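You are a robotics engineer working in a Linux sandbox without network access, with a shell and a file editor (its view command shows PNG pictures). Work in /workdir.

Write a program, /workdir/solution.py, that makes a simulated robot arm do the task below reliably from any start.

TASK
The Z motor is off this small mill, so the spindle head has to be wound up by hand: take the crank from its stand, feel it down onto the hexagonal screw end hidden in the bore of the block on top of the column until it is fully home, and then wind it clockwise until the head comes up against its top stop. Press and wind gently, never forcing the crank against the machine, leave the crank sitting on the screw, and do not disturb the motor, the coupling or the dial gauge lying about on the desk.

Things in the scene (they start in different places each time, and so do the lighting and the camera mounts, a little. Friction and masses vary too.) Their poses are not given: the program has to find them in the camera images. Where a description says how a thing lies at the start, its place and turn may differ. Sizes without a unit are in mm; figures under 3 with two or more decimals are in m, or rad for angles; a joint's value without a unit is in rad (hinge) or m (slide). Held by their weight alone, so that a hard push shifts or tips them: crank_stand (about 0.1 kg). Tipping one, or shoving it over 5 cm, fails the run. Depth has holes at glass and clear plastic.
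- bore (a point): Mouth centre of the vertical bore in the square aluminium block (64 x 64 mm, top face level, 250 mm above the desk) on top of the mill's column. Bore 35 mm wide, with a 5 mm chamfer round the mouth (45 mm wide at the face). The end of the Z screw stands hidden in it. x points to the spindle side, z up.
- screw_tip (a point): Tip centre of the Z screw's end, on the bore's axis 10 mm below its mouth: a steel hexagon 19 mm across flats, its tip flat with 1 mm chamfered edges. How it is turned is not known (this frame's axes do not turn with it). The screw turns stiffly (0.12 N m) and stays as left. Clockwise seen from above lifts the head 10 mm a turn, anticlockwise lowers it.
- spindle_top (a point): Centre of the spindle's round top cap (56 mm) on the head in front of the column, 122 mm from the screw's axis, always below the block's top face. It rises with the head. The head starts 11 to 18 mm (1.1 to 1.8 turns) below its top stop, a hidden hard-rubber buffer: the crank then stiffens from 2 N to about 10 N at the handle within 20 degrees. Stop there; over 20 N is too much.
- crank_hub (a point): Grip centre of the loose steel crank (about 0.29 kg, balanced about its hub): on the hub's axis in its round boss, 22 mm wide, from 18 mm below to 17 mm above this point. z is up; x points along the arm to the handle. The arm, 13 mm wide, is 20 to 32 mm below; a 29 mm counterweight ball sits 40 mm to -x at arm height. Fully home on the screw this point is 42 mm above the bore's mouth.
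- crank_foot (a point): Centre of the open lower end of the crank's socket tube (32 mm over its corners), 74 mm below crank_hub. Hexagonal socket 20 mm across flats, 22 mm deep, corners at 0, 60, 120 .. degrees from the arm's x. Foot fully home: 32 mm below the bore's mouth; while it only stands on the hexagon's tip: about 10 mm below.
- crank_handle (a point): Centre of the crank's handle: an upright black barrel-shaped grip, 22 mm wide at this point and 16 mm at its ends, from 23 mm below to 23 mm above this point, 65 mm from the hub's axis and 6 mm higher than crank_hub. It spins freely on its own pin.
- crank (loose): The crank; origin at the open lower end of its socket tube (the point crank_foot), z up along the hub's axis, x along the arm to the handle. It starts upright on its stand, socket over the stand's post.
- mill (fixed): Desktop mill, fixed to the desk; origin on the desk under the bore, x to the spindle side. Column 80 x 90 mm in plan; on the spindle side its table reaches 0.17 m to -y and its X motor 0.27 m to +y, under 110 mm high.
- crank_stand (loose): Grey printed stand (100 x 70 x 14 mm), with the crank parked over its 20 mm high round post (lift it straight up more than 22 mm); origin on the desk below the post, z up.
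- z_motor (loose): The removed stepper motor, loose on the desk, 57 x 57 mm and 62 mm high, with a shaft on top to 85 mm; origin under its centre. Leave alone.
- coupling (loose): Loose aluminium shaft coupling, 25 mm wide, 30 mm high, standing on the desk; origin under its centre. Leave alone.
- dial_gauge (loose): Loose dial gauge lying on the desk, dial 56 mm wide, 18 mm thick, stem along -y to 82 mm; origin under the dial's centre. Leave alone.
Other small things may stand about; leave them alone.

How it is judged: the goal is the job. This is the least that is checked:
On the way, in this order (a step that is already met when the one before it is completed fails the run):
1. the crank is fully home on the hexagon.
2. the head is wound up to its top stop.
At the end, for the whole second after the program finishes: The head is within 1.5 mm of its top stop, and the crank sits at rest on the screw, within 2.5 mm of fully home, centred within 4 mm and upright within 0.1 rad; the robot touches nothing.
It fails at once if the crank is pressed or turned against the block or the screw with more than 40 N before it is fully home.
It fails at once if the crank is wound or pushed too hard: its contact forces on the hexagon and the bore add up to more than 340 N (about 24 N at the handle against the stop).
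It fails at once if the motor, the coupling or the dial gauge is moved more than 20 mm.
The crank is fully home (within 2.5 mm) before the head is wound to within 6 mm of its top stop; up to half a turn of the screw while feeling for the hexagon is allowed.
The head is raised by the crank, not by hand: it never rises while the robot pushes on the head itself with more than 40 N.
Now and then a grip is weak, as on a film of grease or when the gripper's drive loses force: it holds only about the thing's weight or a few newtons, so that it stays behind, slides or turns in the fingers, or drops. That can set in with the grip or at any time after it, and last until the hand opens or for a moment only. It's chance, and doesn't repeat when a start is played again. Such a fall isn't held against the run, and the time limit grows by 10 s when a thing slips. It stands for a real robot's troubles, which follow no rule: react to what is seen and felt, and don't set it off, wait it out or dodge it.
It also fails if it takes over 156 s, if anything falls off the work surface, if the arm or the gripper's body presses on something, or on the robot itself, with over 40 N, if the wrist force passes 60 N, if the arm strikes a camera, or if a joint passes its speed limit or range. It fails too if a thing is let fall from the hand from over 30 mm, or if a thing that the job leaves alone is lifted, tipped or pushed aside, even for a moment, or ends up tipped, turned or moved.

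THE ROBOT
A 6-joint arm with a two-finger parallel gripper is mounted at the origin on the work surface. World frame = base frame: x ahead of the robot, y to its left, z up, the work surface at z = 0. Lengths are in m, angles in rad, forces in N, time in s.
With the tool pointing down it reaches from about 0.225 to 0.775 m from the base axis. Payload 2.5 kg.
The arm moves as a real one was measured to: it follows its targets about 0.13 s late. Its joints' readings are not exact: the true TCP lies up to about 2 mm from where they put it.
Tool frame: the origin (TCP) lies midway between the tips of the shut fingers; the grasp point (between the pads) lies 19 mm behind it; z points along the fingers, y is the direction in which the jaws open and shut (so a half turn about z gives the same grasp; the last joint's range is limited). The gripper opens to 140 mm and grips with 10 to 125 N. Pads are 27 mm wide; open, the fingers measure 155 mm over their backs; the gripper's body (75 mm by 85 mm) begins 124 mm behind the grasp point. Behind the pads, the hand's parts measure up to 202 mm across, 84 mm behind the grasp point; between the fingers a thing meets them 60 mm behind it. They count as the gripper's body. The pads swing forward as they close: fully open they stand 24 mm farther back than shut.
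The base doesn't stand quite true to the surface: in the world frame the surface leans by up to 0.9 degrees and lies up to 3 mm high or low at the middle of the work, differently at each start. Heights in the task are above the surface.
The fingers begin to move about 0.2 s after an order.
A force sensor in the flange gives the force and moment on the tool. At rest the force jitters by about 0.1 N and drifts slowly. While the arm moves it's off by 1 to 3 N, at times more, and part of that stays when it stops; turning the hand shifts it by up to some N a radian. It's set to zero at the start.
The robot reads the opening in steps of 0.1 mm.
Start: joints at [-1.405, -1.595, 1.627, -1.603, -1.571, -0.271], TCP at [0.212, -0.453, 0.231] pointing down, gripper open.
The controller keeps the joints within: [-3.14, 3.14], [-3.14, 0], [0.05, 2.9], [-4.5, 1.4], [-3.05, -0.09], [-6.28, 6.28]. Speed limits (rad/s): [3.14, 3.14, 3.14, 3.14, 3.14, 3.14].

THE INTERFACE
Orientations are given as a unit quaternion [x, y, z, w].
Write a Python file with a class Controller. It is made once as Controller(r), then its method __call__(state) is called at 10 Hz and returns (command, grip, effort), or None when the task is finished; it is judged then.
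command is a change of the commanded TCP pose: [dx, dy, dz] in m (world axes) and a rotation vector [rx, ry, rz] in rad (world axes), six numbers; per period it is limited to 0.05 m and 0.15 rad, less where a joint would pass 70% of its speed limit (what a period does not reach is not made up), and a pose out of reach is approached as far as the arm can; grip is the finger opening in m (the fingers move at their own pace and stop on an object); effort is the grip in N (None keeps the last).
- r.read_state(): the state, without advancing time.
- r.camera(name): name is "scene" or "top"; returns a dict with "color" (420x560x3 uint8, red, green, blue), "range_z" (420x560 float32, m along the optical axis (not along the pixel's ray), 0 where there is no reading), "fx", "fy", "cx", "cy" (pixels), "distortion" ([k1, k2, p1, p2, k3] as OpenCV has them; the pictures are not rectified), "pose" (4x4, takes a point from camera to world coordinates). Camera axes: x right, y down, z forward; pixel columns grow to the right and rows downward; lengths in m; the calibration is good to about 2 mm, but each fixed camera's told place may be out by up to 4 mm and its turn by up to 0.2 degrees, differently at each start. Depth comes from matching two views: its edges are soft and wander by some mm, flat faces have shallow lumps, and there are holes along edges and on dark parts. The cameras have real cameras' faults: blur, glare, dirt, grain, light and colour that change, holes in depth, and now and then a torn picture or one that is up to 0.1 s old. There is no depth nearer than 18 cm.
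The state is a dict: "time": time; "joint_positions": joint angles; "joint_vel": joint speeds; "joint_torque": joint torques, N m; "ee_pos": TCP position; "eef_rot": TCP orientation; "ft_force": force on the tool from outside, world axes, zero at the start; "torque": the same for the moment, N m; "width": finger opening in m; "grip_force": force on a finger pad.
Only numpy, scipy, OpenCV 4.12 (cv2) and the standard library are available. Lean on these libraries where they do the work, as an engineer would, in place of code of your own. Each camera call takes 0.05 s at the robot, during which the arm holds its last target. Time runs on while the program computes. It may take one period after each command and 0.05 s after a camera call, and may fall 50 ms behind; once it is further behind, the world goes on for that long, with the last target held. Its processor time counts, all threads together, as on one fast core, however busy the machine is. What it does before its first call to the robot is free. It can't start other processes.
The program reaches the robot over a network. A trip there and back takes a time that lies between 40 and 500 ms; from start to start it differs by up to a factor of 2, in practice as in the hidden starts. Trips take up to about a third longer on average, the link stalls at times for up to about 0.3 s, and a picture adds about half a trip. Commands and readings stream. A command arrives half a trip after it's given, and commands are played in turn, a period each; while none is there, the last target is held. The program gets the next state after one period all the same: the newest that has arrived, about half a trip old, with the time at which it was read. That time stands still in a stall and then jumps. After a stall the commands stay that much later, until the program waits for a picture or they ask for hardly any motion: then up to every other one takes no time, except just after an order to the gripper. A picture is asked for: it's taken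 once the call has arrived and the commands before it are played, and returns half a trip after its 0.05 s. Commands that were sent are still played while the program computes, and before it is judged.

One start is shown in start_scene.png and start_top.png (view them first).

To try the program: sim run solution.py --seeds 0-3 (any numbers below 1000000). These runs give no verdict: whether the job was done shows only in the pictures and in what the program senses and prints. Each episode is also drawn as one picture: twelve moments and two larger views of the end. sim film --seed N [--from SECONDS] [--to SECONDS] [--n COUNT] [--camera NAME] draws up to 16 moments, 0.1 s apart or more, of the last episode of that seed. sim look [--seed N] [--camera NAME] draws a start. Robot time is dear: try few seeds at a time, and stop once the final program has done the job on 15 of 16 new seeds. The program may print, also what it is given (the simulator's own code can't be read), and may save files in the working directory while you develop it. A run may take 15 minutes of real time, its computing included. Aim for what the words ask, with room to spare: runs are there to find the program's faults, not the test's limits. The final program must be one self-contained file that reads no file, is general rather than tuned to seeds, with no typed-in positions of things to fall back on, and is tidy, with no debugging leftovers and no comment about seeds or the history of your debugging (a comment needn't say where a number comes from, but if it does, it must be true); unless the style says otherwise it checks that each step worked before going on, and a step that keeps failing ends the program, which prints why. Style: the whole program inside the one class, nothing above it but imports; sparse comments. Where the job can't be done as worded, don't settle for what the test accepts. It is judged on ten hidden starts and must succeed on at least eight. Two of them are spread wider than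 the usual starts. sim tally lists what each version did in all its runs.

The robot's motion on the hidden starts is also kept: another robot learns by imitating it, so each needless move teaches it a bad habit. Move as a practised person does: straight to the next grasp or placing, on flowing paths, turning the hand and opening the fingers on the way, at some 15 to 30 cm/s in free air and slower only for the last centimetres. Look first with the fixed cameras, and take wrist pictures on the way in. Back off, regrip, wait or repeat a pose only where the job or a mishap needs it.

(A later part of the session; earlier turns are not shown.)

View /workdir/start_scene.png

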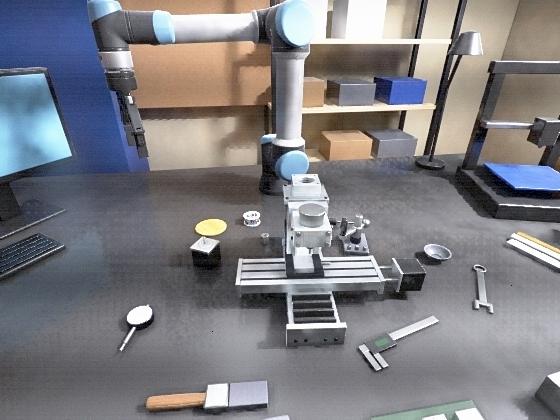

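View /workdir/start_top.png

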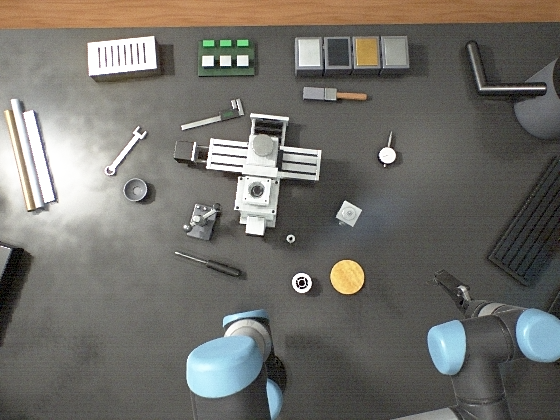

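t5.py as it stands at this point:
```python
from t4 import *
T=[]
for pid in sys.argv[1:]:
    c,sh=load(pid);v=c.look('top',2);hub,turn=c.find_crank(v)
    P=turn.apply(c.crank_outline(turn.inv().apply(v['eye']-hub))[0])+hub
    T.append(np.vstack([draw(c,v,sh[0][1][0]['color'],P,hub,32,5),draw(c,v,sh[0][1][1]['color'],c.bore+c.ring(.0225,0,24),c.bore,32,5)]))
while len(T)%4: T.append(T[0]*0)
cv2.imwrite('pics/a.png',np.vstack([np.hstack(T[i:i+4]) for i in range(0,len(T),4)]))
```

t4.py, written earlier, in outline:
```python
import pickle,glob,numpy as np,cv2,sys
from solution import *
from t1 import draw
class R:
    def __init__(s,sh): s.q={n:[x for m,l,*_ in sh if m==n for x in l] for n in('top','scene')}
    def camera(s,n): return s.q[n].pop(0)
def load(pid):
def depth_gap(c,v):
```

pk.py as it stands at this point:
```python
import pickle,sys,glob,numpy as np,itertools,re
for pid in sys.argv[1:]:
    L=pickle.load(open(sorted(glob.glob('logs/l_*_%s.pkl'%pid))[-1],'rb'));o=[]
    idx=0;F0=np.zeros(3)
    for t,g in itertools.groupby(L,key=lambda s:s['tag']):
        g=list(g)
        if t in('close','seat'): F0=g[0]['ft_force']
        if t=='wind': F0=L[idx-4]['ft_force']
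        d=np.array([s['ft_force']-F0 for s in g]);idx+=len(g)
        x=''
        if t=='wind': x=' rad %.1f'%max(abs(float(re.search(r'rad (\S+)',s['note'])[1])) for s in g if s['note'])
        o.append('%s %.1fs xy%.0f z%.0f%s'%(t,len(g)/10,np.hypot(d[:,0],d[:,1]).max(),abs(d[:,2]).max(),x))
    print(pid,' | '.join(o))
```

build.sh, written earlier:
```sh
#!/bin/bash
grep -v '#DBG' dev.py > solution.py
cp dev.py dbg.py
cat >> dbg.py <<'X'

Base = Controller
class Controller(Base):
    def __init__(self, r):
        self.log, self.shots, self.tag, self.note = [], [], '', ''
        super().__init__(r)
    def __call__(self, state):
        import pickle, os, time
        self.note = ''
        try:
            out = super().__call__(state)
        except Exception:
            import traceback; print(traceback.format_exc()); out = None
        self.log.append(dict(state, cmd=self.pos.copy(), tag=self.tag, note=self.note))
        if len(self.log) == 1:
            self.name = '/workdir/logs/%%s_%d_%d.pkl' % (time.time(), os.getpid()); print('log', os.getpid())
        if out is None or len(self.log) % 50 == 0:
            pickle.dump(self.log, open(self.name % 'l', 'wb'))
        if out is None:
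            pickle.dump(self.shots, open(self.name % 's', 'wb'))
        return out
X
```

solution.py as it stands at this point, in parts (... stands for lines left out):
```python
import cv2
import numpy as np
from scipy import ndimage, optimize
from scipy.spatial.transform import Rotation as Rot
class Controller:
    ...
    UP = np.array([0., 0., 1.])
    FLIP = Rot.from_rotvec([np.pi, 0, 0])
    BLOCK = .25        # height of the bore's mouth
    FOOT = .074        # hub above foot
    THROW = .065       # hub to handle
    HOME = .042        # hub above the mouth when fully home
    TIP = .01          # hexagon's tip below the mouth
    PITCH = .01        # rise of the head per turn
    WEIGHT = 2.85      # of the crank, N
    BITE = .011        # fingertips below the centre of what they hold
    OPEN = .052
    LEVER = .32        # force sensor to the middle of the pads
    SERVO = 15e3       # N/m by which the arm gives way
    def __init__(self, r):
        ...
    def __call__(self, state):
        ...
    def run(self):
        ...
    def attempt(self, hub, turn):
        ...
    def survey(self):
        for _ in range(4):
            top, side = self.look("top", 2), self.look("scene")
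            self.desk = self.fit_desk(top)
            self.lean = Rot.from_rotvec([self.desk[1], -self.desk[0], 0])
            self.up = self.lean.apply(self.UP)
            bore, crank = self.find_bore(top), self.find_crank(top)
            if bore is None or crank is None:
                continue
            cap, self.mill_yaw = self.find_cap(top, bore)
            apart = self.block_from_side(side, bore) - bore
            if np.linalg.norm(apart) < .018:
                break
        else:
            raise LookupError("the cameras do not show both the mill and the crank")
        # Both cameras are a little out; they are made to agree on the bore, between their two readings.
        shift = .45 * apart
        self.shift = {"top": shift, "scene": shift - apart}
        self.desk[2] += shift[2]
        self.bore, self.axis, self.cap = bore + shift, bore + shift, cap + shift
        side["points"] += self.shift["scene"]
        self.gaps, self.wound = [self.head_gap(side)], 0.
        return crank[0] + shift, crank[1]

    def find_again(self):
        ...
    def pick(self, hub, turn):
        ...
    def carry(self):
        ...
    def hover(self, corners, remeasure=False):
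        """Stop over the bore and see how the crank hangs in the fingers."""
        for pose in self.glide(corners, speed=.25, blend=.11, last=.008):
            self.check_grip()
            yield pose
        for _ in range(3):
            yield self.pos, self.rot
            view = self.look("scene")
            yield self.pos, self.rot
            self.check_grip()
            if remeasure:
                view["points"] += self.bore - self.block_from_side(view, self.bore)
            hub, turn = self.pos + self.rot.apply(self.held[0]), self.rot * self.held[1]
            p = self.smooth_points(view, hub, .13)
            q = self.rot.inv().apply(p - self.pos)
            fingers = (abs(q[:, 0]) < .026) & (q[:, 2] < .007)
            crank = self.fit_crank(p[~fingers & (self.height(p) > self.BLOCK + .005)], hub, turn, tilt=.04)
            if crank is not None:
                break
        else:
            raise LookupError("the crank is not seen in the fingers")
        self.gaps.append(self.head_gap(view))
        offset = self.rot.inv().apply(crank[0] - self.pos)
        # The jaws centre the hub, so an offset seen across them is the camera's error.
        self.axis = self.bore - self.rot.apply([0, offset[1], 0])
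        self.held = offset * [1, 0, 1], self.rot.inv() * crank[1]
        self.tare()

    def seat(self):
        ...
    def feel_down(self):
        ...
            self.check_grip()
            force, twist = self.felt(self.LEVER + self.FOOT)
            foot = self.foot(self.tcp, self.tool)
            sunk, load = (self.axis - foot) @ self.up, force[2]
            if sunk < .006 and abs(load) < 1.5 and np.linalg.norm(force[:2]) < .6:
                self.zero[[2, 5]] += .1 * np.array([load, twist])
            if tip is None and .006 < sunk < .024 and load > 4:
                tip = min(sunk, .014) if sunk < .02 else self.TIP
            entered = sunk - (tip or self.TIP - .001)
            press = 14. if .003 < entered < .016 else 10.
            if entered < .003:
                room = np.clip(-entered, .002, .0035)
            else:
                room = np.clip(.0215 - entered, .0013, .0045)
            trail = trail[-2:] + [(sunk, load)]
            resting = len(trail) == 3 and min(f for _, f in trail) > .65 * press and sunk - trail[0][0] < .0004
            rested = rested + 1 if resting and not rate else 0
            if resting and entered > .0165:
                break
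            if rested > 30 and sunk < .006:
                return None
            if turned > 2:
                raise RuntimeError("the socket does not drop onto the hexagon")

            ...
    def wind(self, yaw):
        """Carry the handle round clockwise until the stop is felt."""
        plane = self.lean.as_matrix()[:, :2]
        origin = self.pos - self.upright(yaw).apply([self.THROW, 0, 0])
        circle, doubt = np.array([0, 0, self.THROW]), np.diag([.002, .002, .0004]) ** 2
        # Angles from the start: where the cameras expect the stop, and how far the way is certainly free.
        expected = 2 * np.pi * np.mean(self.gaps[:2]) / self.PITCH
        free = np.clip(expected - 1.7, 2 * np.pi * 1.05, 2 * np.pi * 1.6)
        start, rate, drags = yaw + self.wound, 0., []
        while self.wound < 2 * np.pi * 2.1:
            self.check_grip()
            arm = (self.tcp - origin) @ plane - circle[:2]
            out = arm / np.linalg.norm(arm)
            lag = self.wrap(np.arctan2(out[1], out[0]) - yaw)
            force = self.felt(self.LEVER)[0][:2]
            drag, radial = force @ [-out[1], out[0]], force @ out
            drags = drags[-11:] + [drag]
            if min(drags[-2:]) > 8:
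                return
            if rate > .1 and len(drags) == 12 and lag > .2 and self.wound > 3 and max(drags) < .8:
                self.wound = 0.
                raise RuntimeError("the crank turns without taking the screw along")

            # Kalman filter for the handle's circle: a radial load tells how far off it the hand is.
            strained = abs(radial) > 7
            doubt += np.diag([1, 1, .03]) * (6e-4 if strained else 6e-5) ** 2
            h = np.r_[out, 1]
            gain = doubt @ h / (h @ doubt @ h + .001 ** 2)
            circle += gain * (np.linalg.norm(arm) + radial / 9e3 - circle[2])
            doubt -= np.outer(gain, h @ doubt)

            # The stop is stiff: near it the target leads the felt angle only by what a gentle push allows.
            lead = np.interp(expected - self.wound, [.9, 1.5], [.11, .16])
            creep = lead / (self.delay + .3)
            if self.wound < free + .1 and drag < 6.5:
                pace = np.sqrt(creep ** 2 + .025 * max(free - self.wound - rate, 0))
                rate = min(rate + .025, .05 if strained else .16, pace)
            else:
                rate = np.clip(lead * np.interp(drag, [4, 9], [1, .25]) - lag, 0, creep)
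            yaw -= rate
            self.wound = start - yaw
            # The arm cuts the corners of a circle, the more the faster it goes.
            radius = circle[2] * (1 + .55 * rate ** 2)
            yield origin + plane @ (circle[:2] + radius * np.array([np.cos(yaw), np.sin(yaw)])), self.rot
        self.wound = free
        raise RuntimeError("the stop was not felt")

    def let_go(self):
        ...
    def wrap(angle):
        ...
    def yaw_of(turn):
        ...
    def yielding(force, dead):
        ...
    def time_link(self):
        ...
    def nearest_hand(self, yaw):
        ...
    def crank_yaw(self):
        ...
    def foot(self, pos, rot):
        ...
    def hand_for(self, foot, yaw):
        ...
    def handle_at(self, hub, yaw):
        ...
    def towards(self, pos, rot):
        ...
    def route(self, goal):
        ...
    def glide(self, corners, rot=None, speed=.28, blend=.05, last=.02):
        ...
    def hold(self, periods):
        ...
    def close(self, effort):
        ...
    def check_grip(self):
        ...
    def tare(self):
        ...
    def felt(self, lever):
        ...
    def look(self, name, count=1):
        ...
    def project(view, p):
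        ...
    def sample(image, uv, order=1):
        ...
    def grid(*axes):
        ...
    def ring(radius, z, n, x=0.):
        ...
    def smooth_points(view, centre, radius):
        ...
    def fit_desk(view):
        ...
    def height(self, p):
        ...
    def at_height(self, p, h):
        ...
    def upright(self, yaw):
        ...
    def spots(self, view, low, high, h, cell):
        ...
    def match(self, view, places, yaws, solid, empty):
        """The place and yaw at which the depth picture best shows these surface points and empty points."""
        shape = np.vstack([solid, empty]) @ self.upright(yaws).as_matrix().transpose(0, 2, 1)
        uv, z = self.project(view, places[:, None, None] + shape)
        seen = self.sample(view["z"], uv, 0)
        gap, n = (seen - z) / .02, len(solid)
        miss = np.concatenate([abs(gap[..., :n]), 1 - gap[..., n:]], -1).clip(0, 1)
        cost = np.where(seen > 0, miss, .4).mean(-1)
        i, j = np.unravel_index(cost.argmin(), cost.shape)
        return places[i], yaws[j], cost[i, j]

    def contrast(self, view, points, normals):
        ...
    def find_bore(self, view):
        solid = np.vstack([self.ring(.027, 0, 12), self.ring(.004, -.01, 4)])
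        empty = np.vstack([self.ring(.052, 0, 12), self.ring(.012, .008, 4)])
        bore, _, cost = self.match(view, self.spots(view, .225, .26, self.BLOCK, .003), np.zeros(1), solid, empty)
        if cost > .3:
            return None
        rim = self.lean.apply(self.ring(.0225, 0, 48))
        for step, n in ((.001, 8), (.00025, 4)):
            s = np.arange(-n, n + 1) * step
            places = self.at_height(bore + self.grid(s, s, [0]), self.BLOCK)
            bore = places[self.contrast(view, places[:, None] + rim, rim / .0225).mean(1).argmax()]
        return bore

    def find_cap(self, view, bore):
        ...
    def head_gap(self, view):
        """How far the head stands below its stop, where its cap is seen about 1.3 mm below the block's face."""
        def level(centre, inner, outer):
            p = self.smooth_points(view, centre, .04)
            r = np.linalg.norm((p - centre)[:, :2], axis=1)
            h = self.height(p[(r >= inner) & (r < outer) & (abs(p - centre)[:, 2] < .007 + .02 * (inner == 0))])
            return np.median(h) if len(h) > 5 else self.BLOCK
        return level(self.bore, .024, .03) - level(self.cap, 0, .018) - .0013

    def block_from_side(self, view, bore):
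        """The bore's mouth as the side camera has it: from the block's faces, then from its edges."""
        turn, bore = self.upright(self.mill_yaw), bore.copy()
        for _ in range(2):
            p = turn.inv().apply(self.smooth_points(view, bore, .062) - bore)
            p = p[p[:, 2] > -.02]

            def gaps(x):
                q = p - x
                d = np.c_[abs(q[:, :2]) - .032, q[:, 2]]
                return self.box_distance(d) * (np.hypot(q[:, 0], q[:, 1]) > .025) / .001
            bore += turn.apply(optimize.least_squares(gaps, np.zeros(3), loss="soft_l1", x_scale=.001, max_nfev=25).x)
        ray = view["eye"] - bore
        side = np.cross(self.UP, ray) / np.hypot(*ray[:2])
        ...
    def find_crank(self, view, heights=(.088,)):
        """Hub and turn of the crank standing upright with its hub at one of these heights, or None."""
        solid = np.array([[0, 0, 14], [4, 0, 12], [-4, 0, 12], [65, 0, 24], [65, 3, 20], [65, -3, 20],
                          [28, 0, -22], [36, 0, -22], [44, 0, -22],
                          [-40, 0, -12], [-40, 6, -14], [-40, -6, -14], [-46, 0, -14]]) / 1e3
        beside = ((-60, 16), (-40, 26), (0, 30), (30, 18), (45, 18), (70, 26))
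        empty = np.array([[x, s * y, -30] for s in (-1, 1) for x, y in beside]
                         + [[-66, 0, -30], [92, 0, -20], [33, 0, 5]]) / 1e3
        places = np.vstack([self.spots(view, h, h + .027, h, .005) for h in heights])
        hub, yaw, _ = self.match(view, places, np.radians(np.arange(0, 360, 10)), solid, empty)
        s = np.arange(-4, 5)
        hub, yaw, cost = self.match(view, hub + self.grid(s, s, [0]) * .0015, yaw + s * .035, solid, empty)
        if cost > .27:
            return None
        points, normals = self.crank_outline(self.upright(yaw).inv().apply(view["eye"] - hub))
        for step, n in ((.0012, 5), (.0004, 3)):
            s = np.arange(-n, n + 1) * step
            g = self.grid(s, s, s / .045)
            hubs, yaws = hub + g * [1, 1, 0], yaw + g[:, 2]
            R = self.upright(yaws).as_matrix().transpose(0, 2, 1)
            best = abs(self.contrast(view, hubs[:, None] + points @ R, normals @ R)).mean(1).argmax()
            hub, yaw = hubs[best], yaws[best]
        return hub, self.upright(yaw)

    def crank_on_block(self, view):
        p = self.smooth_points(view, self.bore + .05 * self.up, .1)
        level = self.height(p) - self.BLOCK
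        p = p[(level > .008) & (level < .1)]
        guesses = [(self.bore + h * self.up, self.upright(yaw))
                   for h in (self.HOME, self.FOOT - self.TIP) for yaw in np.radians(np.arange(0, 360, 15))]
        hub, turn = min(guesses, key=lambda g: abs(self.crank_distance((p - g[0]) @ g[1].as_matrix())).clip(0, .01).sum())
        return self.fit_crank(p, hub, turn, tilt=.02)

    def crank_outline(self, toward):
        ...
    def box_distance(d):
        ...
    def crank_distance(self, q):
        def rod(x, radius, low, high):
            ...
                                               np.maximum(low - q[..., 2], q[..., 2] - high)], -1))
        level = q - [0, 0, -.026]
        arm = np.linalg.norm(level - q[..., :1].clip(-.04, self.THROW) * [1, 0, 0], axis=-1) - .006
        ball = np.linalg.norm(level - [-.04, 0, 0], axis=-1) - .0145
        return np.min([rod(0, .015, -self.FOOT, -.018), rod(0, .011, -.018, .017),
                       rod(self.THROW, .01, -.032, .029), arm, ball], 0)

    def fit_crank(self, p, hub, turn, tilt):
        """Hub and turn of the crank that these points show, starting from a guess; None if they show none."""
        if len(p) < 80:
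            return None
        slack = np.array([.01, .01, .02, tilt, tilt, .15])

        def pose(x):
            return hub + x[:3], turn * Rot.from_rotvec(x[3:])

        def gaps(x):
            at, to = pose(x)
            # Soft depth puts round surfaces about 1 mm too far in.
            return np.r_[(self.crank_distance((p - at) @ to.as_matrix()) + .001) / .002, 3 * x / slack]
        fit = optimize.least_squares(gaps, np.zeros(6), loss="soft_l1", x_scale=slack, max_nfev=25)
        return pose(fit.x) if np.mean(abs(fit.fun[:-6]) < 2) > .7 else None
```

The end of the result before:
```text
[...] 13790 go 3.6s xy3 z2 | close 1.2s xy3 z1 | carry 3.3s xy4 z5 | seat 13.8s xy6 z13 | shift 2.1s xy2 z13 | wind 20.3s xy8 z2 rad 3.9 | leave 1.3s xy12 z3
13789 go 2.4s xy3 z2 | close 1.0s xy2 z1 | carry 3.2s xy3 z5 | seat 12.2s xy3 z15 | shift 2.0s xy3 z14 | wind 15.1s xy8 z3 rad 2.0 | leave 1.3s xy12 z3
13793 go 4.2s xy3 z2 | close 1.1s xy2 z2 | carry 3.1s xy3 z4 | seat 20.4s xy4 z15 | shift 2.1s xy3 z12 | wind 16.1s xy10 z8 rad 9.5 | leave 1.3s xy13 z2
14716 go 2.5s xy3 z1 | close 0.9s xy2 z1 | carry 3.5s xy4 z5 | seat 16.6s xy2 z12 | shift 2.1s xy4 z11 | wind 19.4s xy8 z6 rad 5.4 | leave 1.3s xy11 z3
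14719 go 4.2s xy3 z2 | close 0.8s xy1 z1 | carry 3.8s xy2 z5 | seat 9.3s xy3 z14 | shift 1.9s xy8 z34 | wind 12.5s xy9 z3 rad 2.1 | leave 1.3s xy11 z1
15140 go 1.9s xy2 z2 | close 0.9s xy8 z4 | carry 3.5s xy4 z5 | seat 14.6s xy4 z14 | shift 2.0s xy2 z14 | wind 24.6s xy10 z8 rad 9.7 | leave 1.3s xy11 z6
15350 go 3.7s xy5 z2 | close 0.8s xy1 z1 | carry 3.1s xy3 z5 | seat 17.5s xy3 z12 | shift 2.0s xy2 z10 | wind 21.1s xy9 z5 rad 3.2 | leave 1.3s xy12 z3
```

```bash
cd /workdir; python3 t5.py 13787 13790 13789 13793 14716 14719 15140 15350 >/dev/null
cat > t6.py <<'E'
from t4 import *
import re
txt=open('all.txt').read()
D=[(4759,1.45),(4760,1.222),(6448,1.35),(6447,1.183),(6451,1.275),(10081,1.365),(10084,1.692),(10082,1.385),(10086,1.575)]
for blk in txt.split('seed ')[1:]:
    m=re.search(r'log (\d+)',blk);t=re.search(r'stop turns (\S+)',blk)
    if m and t and 'again' not in blk: D.append((int(m[1]),float(t[1])))
def lv(c,v,ctr,a,b,band,plane):
    p=c.smooth_points(v,ctr,.05);r=np.linalg.norm((p-ctr)[:,:2],axis=1);p=p[(r>=a)&(r<b)&(abs(p-ctr)[:,2]<band)]
    return np.median(p[:,2]-p[:,:2]@plane[:2])
def front(c,v):
    t=c.upright(c.mill_yaw);q=t.inv().apply(c.smooth_points(v,c.bore,.2)-c.bore)
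    m=(abs(q[:,1])<.022)&(q[:,0]>.025)&(q[:,0]<.04)&(q[:,2]<-.006)&(q[:,2]>-.02)
    g=np.median(q[(np.hypot(q[:,0]-.122,q[:,1])<.018),2])
    m2=(abs(q[:,1])<.015)&(q[:,0]>.135)&(q[:,0]<.16)&(q[:,2]<g-.006)&(q[:,2]>g-.018)
    return np.median(q[m,0])-.032,np.median(np.hypot(q[m2,0]-.122,q[m2,1]))-.028
X=[]
for pid,turns in D:
    c,sh=load(pid);top=c.look('top',2);s0=c.look('scene');s1=c.look('scene')
    ps=c.fit_desk(s0);row=[]
    for v,pl in ((top,c.desk),(s0,c.desk),(s1,c.desk),(s0,ps),(s1,ps)):
        row.append((lv(c,v,c.bore,.024,.03,.007,pl)-lv(c,v,c.cap,0,.02,.02,pl))*1e3-turns*10)
    f=(np.array(front(c,s0))+front(c,s1))*500
    X.append(row+list(f)+[turns*10]);print(pid,np.array(X[-1]))
X=np.array(X);np.set_printoptions(precision=2);print(X.mean(0),X.std(0));
for n,e in (('sc',X[:,1:3].mean(1)),('sc own',X[:,3:5].mean(1)),('both',X[:,1:5].mean(1)),('+top',.8*X[:,3:5].mean(1)+.2*X[:,0]),('+front',X[:,3:5].mean(1)-.5*(X[:,5]-X[:,6]))): print(n,e.mean(),e.std())
print(np.corrcoef(X.T))
E
python3 t6.py
```

View /workdir/pics/a.png

```text
4759 [ 3.6  0.4  0.4 -0.1 -0.1  0.  -3.3 14.5]
4760 [ 1.2  0.8 -0.1  1.1  0.2 -0.1  nan 12.2]
6448 [ 1.4  0.6  0.2  0.6  0.2  0.1 -1.8 13.5]
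6447 [ 0.7  1.4  1.4  1.2  1.2  0.2 -1.8 11.8]
6451 [-1.3  2.   1.7  1.6  1.4  0.3 -1.7 12.8]
10081 [-1.4  1.2  1.7  0.9  1.4  0.5 -3.3 13.7]
10084 [-0.9  0.5  0.7  0.4  0.7 -0.6 -2.  16.9]
10082 [ 0.6  2.   1.   1.4  0.3  0.5 -2.  13.8]
10086 [-0.4  1.8  3.   1.8  3.1  0.9  nan 15.8]
13787 [ 0.6  1.7  1.   1.7  1.1 -0.4  nan 11.9]
13790 [ 0.2  0.3 -0.1  0.6  0.2 -0.  -2.8 13.2]
13789 [ 0.6  1.7  2.1  1.7  2.2  0.3 -4.  14.8]
13793 [ 0.2  0.9 -0.2  1.1 -0.   0.8 -0.7 12.3]
14716 [ 0.4  0.8  1.4  0.8  1.4 -0.  -0.4 17.5]
14719 [ 0.9  2.3  1.9  2.5  2.1 -0.8 -3.1 13.6]
15140 [-0.5 -0.  -0.4  0.4 -0.1  0.   nan 16.8]
15350 [-0.5  0.7  0.5  0.5  0.4 -0.1 -2.4 18. ]
[ 0.32  1.12  0.96  1.07  0.93  0.09   nan 14.29] [1.15 0.68 0.93 0.64 0.9  0.44  nan 1.95]
sc 1.0427781503669298 0.7571127590276089
sc own 0.9990151093167249 0.7212398203712714
both 1.0208966298418272 0.7261410771477348
+top 0.8640772677439563 0.5605532996429603
+front nan nan
[[ 1.   -0.14 -0.23 -0.2  -0.29 -0.17   nan -0.23]
 [-0.14  1.    0.76  0.91  0.69  0.12   nan -0.38]
 [-0.23  0.76  1.    0.68  0.95  0.2    nan  0.05]
 [-0.2   0.91  0.68  1.    0.74  0.04   nan -0.38]
 [-0.29  0.69  0.95  0.74  1.    0.12   nan  0.06]
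 [-0.17  0.12  0.2   0.04  0.12  1.     nan -0.11]
 [  nan   nan   nan   nan   nan   nan   nan   nan]
 [-0.23 -0.38  0.05 -0.38  0.06 -0.11   nan  1.  ]]
numpy/_core/fromnumeric.py:3860: RuntimeWarning: Mean of empty slice.
  return _methods._mean(a, axis=axis, dtype=dtype,
numpy/_core/_methods.py:144: RuntimeWarning: invalid value encountered in scalar divide
  ret = ret.dtype.type(ret / rcount)
```

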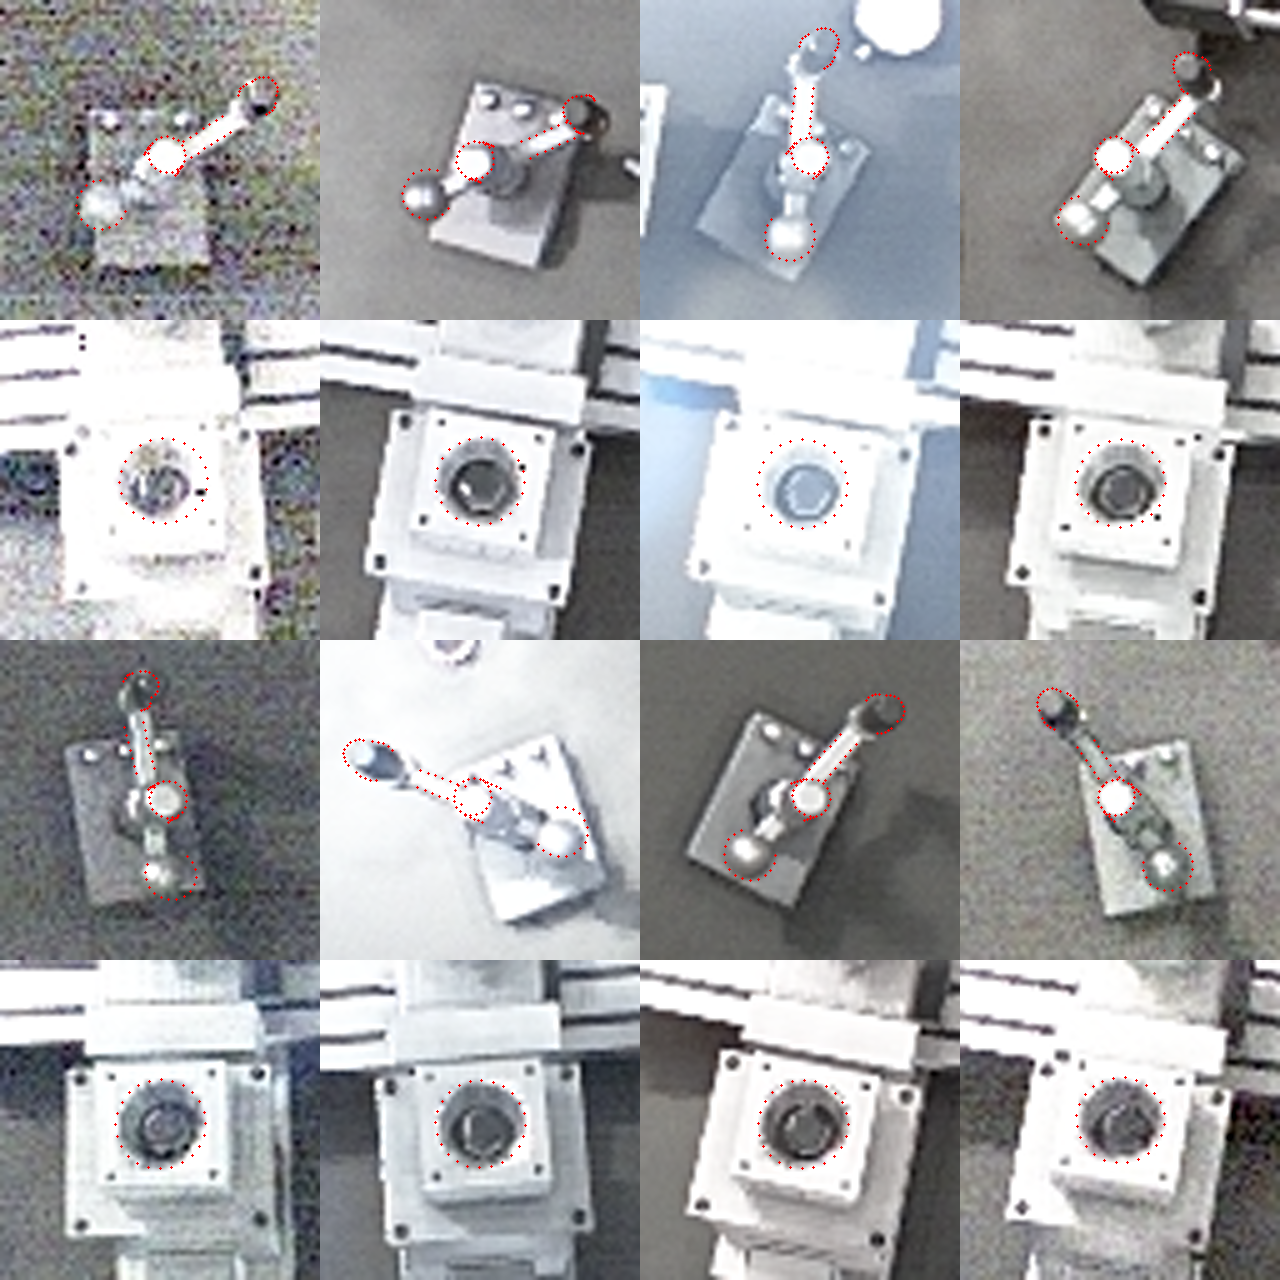

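```bash
cd /workdir; python3 - <<'E'
s=open('dev.py').read()
def rep(a,b):
    global s
    assert a in s, a
    s=s.replace(a,b)
rep('''                tip = min(sunk, .014) if sunk < .02 else self.TIP
            entered = sunk - (tip or self.TIP - .001)
            press = 14. if .003 < entered < .016 else 10.
            if entered < .003:
                room = np.clip(-entered, .002, .0035)
            else:
                room = np.clip(.0215 - entered, .0013, .0045)
''','''                tip = sunk
            # First touch may be down on the chamfers, so home is never expected deeper than drawn.
            entered = sunk - (tip or self.TIP - .001)
            to_home = .0215 - max(entered, sunk - self.TIP + .0005)
            press = 14. if entered > .003 and to_home > .004 else 10.
            room = np.clip(-entered, .002, .0035) if entered < .003 else np.clip(to_home, .0013, .0045)
''')
rep("if resting and entered > .0165:","if resting and to_home < .004:")
rep("self.gaps, self.wound = [self.head_gap(side)], 0.","self.gaps, self.wound, self.left_at = [self.head_gap(top), self.head_gap(side)], 0., None")
rep('''        side["points"] += self.shift["scene"]
''','''        top["points"] += self.shift["top"]
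        side["points"] += self.shift["scene"]
''')
rep("about 1.3 mm below","about 1 mm below");rep("- .0013\n","- .001\n")
rep("np.mean(self.gaps[:2])","np.mean(self.gaps[:3])")
rep("free = np.clip(expected - 1.7,","free = np.clip(expected - 1.3,")
rep("[.9, 1.5], [.11, .16]","[.55, 1.], [.11, .16]")
rep('''        start, rate, drags = yaw + self.wound, 0., []
''','''        if self.left_at is not None:
            self.wound -= self.wrap(yaw - self.left_at - 1.5) + 1.4
        start, rate, drags = yaw + self.wound, 0., []
''')
rep("self.wound = start - yaw\n","self.wound, self.left_at = start - yaw, yaw\n")
rep('''                self.wound = 0.
                raise''','''                raise''')
rep("if rate > .1 and len(drags) == 12 and lag > .2 and self.wound > 3 and max(drags) < .8:","if len(drags) == 25 and max(drags) < .8:")
rep("drags[-11:]","drags[-24:]")
rep('''        slack = np.array([.01, .01, .02, tilt, tilt, .15])
''','''        slack = np.array([.01, .01, .02, .001, .001, .15])
''')
rep("def fit_crank(self, p, hub, turn, tilt):","def fit_crank(self, p, hub, turn):")
rep(", tilt=.04)",")");rep(", tilt=.02)",")")
rep("def gaps(x):\n            at, to","def gaps(x, slack):\n            at, to")
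rep('''        slack = np.array([.01, .01, .02, .001, .001, .15])
''','')
rep('''        fit = optimize.least_squares(gaps, np.zeros(6), loss="soft_l1", x_scale=slack, max_nfev=25)
''','''        # A tilt is believed only if it is more than wandering depth can fake.
        for tilt in (.05, .0005):
            slack = np.array([.01, .01, .02, tilt, tilt, .15])
            fit = optimize.least_squares(gaps, np.zeros(6), loss="soft_l1", x_scale=slack, max_nfev=25, args=(slack,))
            if np.hypot(*fit.x[3:5]) > .08:
                break
''')
rep('''        for step, n in ((.001, 8), (.00025, 4)):
''','''        rough = bore
        for step, n in ((.001, 8), (.00025, 4)):
''')
rep('''            bore = places[self.contrast(view, places[:, None] + rim, rim / .0225).mean(1).argmax()]
''','''            score = self.contrast(view, places[:, None] + rim, rim / .0225).mean(1)
            bore = places[(score - 1e3 * ((places - rough) ** 2).sum(1)).argmax()]
''')
rep('''        for step, n in ((.0012, 5), (.0004, 3)):
''','''        rough, rough_yaw = hub, yaw
        for step, n in ((.0012, 5), (.0004, 3)):
''')
rep('''            best = abs(self.contrast(view, hubs[:, None] + points @ R, normals @ R)).mean(1).argmax()
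''','''            score = abs(self.contrast(view, hubs[:, None] + points @ R, normals @ R)).mean(1)
            best = (score - 1e3 * ((hubs - rough) ** 2).sum(1) - 4 * (yaws - rough_yaw) ** 2).argmax()
''')
open('dev.py','w').write(s)
E
./build.sh
cat > t7.py <<'E'
from t4 import *
import time
for pid in [10081,10084,10082,10086,13787,13790,13789,13793,14716,14719,15140,15350,4759,4760]:
    t=time.process_time();c,sh=load(pid);t=time.process_time()-t;v=c.look('top',2);hub,turn=c.find_crank(v)
    # best false candidates with the true ones hidden
    costs=[];m=c.match
    def mm(*a):
        r=m(*a);costs.append(r[2]);return r
    c.match=mm;sp=c.spots
    c.spots=lambda *a:(lambda p:p[(np.linalg.norm((p-hub)[:,:2],axis=1)>.09)&(np.linalg.norm((p-c.bore)[:,:2],axis=1)>.02)])(sp(*a))
    c.find_crank(v);a=costs[-1];c.find_bore(v)
    print(pid,'%.2fs'%t,hub*1e3,'%.1f'%np.degrees(c.yaw_of(turn)),'false crank %.2f bore %.2f'%(a,costs[-1]),np.array(c.gaps)*1e3)
E
OMP_NUM_THREADS=1 python3 t7.py;  python3 t5.py 10082 13787 13789 14716 14719 15140 15350 13793 >/dev/null
```

View /workdir/pics/a.png

```text
10081 0.54s [486.4 260.2  89.6] 50.0 false crank 0.33 bore 0.29 [10.8 13.9]
10084 0.52s [ 474.6 -252.8   91.7] -43.5 false crank 0.33 bore 0.31 [14.9 16.2]
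10082 0.55s [ 477.7 -371.5   85. ] 32.0 false crank 0.30 bore 0.31 [13.3 14.8]
10086 0.55s [ 479.1 -175.8   86.9] -50.5 false crank 0.39 bore 0.33 [14.  16.6]
13787 0.47s [ 531.7 -238.9   87.7] -59.5 false crank 0.39 bore 0.30 [11.2 12.4]
13790 0.42s [409.3 214.6  91.3] -63.5 false crank 0.36 bore 0.30 [11.9 12.4]
13789 0.48s [ 536.3 -307.8   88.3] -7.5 false crank 0.35 bore 0.33 [14.2 15.4]
13793 0.48s [555.4 228.5  82.7] -40.0 false crank 0.34 bore 0.28 [11.5 12.2]
14716 0.54s [ 455.8 -293.5   89. ] 5.0 false crank 0.38 bore 0.30 [16.8 17.1]
14719 0.52s [495.8 376.9  85.6] 67.5 false crank 0.35 bore 0.30 [13.3 14.8]
15140 0.53s [ 387.4 -344.8   79.4] -43.0 false crank 0.40 bore 0.32 [15.3 15.8]
15350 0.52s [507.8 203.1  88.7] 39.5 false crank 0.36 bore 0.34 [16.4 17.7]
4759 0.53s [473.1 253.9  94.1] 47.0 false crank 0.40 bore 0.34 [17.5 14. ]
4760 0.54s [322.  313.1  88.6] -2.0 false crank 0.39 bore 0.29 [12.4 12. ]
```

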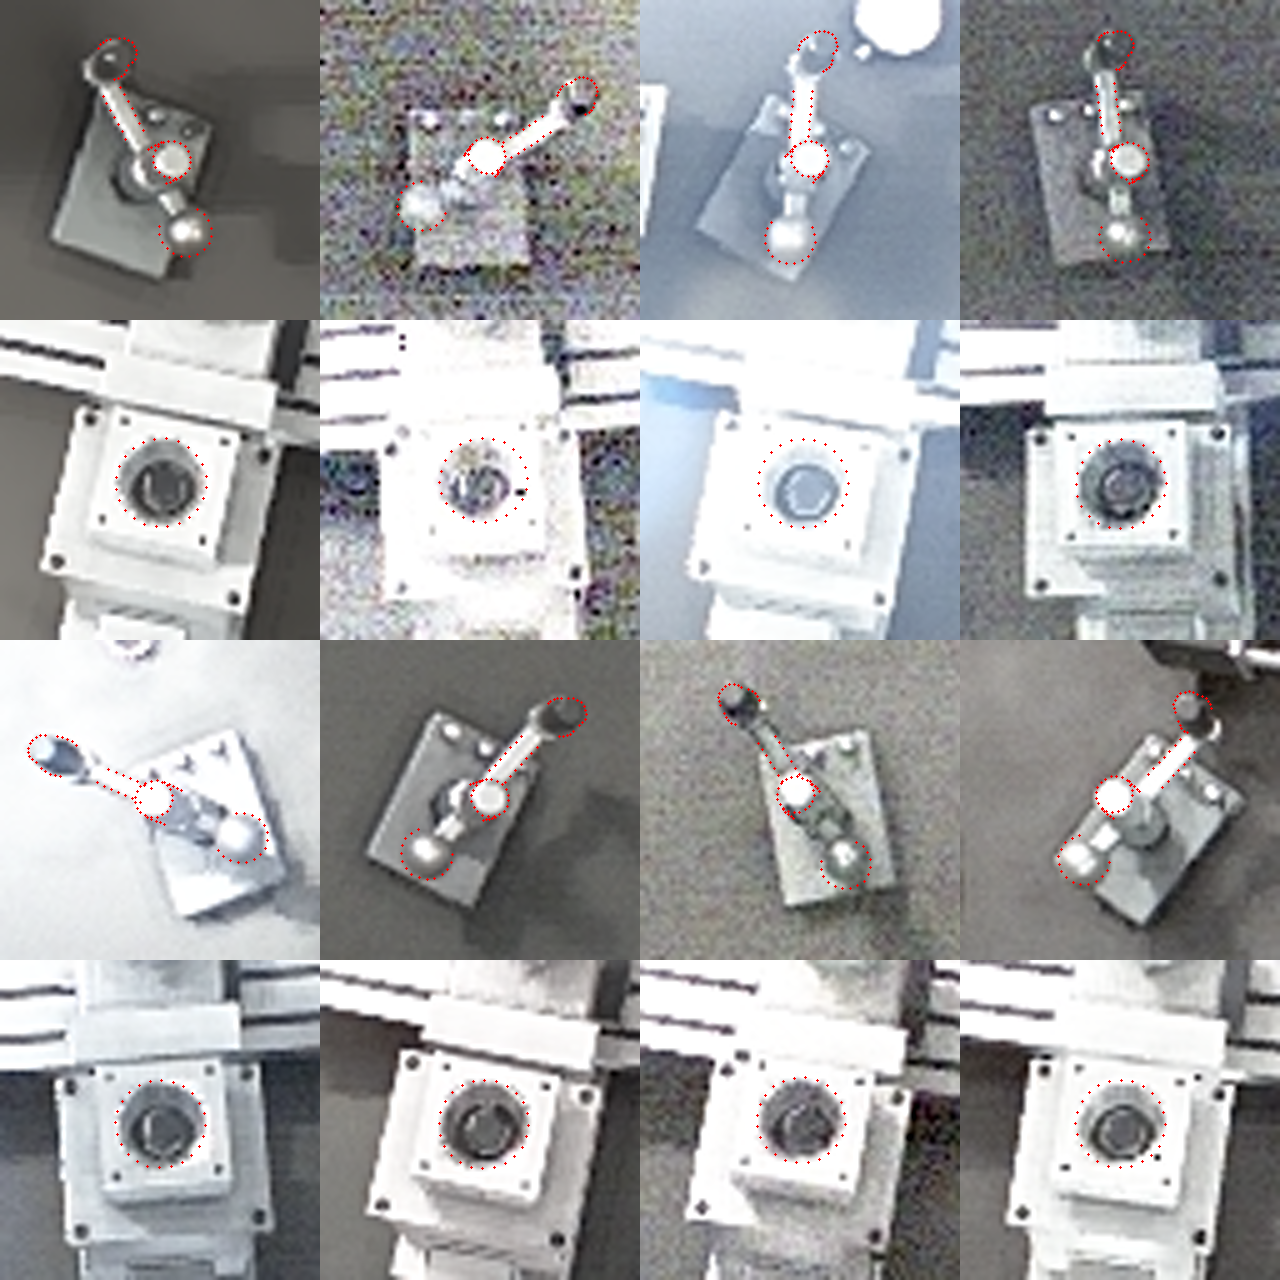

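```bash
cd /workdir; python3 - <<'E'
s=open('dev.py').read()
a='''        cost = np.where(seen > 0, miss, .4).mean(-1)
'''
assert a in s
s=s.replace(a,'''        cost = np.average(np.where(seen > 0, miss, .4), -1, np.where(seen > 0, 1, .4))
''').replace("if cost > .3:","if cost > .26:")
open('dev.py','w').write(s)
E
./build.sh; OMP_NUM_THREADS=1 python3 t7.py | cut -c1-90
cat > inj.txt <<'E'

Base2 = Controller
class Controller(Base2):
    n = None; fired = False
    def __call__(self, state):
        out = super().__call__(state)
        if out is None: return None
        cmd, grip, eff = out
        if self.n is None and (WHEN):
            self.n = 0; print('INJECT', state['time'])
        if self.n is not None and not self.fired:
            self.n += 1
            if grip > 0 or self.n > LEN: self.fired = True
            else: grip = .0235
        return cmd, grip, eff
E
mk(){ (cat dbg.py; sed "s/WHEN/$2/; s/LEN/$3/" inj.txt) > inj_$1.py; }
mk A "self.tag=='carry'" 6
mk B "self.tag=='seat' and float(self.note.split()[1] if self.note else 0)>6.5" 999
mk C "self.tag=='wind' and self.wound>3.3" 10
mk D "self.tag=='wind' and self.wound>2.5" 2
(sim run inj_A.py --seeds 10; sim run inj_B.py --seeds 11; sim run inj_C.py --seeds 14;  sim run inj_D.py --seeds 7) | tee o.txt;  python3 pk.py $(awk '$1=="log"{print $2}' o.txt)
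```

```text
10081 0.41s [486.7 261.   89.6] 49.5 false crank 0.34 bore 0.27 [10.9 13.9]
10084 0.38s [ 474.6 -252.8   91.7] -43.5 false crank 0.33 bore 0.31 [14.9 16.2]
10082 0.54s [ 477.7 -371.5   85. ] 32.0 false crank 0.30 bore 0.30 [13.3 14.8]
10086 0.52s [ 479.1 -175.8   86.9] -50.5 false crank 0.39 bore 0.32 [14.  16.6]
13787 0.39s [ 531.7 -238.9   87.7] -59.5 false crank 0.39 bore 0.29 [11.2 12.4]
13790 0.40s [409.3 214.6  91.3] -63.5 false crank 0.36 bore 0.29 [11.9 12.4]
13789 0.52s [ 536.3 -307.8   88.3] -7.5 false crank 0.35 bore 0.32 [14.2 15.4]
13793 0.50s [555.4 228.5  82.7] -40.0 false crank 0.34 bore 0.27 [11.5 12.2]
14716 0.51s [ 455.8 -293.5   89. ] 5.0 false crank 0.38 bore 0.29 [16.8 17.1]
14719 0.49s [495.8 376.9  85.6] 67.5 false crank 0.35 bore 0.29 [13.3 14.8]
15140 0.50s [ 387.4 -345.    79.4] -42.5 false crank 0.40 bore 0.32 [15.3 15.8]
15350 0.52s [507.8 203.1  88.7] 39.5 false crank 0.36 bore 0.34 [16.4 17.7]
4759 0.48s [473.1 253.5  93.9] 47.0 false crank 0.40 bore 0.34 [17.1 13.8]
4760 0.50s [322.  313.1  88.6] -2.0 false crank 0.39 bore 0.29 [12.4 12. ]
seed 10: ran (58.55 s, 0.06 s of it while the program computed)
  peaks (forces smoothed over 0.04 s; joint_speed as a share of its limit): {'wrist_N': 12.01, 'joint_speed': 0.28}
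  printed:
    bore cost 0.06 crank cost 0.08 survey [ 0.521 -0.058  0.25 ] [2.5 3.3 2.6] [0.408 0.213 0.09 ] -1.12
    log 21503
    INJECT 7.025
    looking again: the crank is not in the fingers
    crank cost 0.10 fit n 364 share 1.00 [ -1.    3.1 100.1] [-0.   0.   2.5] hover [-2.   3.9  0.1] [-0.   0.   2.5]
    seated 31.3 tip 10.0 turned 15 t 33.8 D 8.1 [0.7 0.7 0. ] [ 1.   0.8 -0. ]
    stop turns 1.313 expected 1.215 drag 9.0 t 54.9 [-1.1  0.3 65.2]
    fit n 231 share 1.00 [ 0.9  1.3 42.5] [ 0.  -0.  -4.1] end gap -0.6
    done: the head is at its top stop and the crank sits on the screw
seed 10 drawn, picture: /workdir/pics/film_27_10.png
1 run
seed 11: stopped at 166.01 s: out of time (166.01 s, 0.08 s of it while the program computed)
  peaks (forces smoothed over 0.04 s; joint_speed as a share of its limit): {'wrist_N': 15.57, 'joint_speed': 0.4}
  printed:
    bore cost 0.10 crank cost 0.10 survey [ 0.453 -0.036  0.248] [ 3.  -3.2 -4.3] [ 0.535 -0.306  0.09 ] -0.13
    log 22358
    fit n 155 share 0.97 [ 2.  -0.9 99.9] [-0. -0.  1.] hover [ 2.4 -1.5 -0.1] [-0. -0.  1.]
    INJECT 13.0583
    looking again: the socket does not drop onto the hexagon
    fit n 139 share 0.98 [-3.   3.  63.7] [ 0.  -0.   1.4] seated 57.2 tip 10.1 turned 17 t 73.3 D 7.0 [-0.8 -1.5  0. ] [ 0.2  2.3 -0. ]
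    looking again: the crank has slid in the fingers, so its depth is in doubt
    fit n 129 share 0.94 [-3.   1.9 63.3] [ 0.  -0.   3.7] looking again: the crank does not go home
    fit n 293 share 0.98 [ 0.4  1.7 61.6] [ 0.  -0.   0.9] looking again: the socket does not drop onto the hexagon
seed 11 drawn, picture: /workdir/pics/film_28_11.png
1 run
seed 14: ran (45.31 s, 0.13 s of it while the program computed)
  peaks (forces smoothed over 0.04 s; joint_speed as a share of its limit): {'wrist_N': 10.81, 'joint_speed': 0.39}
  printed:
    bore cost 0.05 crank cost 0.12 survey [ 0.54  -0.053  0.251] [ 0.5 -2.9 -4.9] [0.495 0.38  0.088] 1.15
    log 23263
    fit n 327 share 1.00 [ -4.7   3.6 100.7] [-0.   0.   2.1] hover [-4.1  3.   0.7] [-0.   0.   2.1]
    seated 32.0 tip 0.0 turned 0 t 20.8 D 6.0 [-2.3  0.2  0. ] [ 2.2 -1.8  0. ]
    INJECT 25.1167
    looking again: the crank is not in the fingers
    fit n 209 share 0.99 [-1.7  0.8 42.9] [-0.   0.   7.5] stop turns 1.391 expected 1.407 drag 9.5 t 41.9 [ 0.7 -1.6 65.6]
    fit n 338 share 0.99 [-2.1 -0.5 43. ] [ 0.  -0.  -4.2] end gap 1.8
    done: the head is at its top stop and the crank sits on the screw
seed 14 drawn, picture: /workdir/pics/film_29_14.png
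1 run
seed 7: ran (40.78 s, 0.11 s of it while the program computed)
  peaks (forces smoothed over 0.04 s; joint_speed as a share of its limit): {'wrist_N': 11.51, 'joint_speed': 0.51}
  printed:
    bore cost 0.11 crank cost 0.08 survey [ 0.492 -0.025  0.251] [1.8 1.8 0.9] [ 0.477 -0.374  0.085] 0.66
    log 24071
    fit n 393 share 1.00 [ -3.9  -2.  101.3] [-0.   0.  -4.3] hover [-2.9 -0.9  1.3] [-0.   0.  -4.3]
    seated 30.3 tip 8.6 turned 29 t 21.7 D 7.0 [0.1 0.1 0. ] [ 0.7 -0.8 -0. ]
    INJECT 25.4833
    stop turns 1.397 expected 1.406 drag 11.0 t 37.4 [-0.5  0.1 65.4]
    fit n 287 share 0.99 [-0.3 -1.1 43.1] [ 0.   0.  -2.9] end gap 1.7
    done: the head is at its top stop and the crank sits on the screw
seed 7 drawn, picture: /workdir/pics/film_30_7.png
1 run
21503 go 3.6s xy3 z2 | close 1.1s xy2 z2 | carry 1.5s xy3 z5 | recover 1.6s xy2 z3 | go 2.6s xy3 z3 | close 1.1s xy2 z2 | carry 3.3s xy2 z4 | seat 13.9s xy5 z12 | shift 2.1s xy2 z14 | wind 19.0s xy8 z3 rad 4.2 | leave 1.3s xy12 z2
22358 go 2.4s xy3 z2 | close 1.0s xy2 z12 | carry 3.2s xy3 z5 | seat 28.5s xy3 z17 | recover 1.2s xy3 z12 | go 3.1s xy2 z4 | close 0.9s xy1 z0 | seat 29.5s xy7 z9 | recover 1.4s xy5 z3 | go 1.3s xy4 z3 | close 0.9s xy1 z2 | seat 45.0s xy7 z8 | recover 1.2s xy1 z5 | go 1.2s xy1 z5 | close 0.9s xy2 z4 | seat 37.9s xy7 z9 | recover 0.4s xy4 z8
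23263 go 4.2s xy2 z2 | close 0.8s xy2 z1 | carry 3.8s xy3 z3 | seat 9.7s xy2 z12 | shift 2.0s xy3 z14 | wind 4.0s xy7 z6 rad 6.7 | recover 1.2s xy2 z2 | rego 3.4s xy2 z1 | wind 9.9s xy8 z4 rad 6.2 | leave 1.3s xy11 z3
24071 go 2.5s xy5 z1 | close 0.9s xy2 z1 | carry 3.5s xy3 z5 | seat 12.1s xy3 z14 | shift 2.0s xy3 z14 | wind 13.7s xy8 z5 rad 2.8 | leave 1.3s xy11 z3
```

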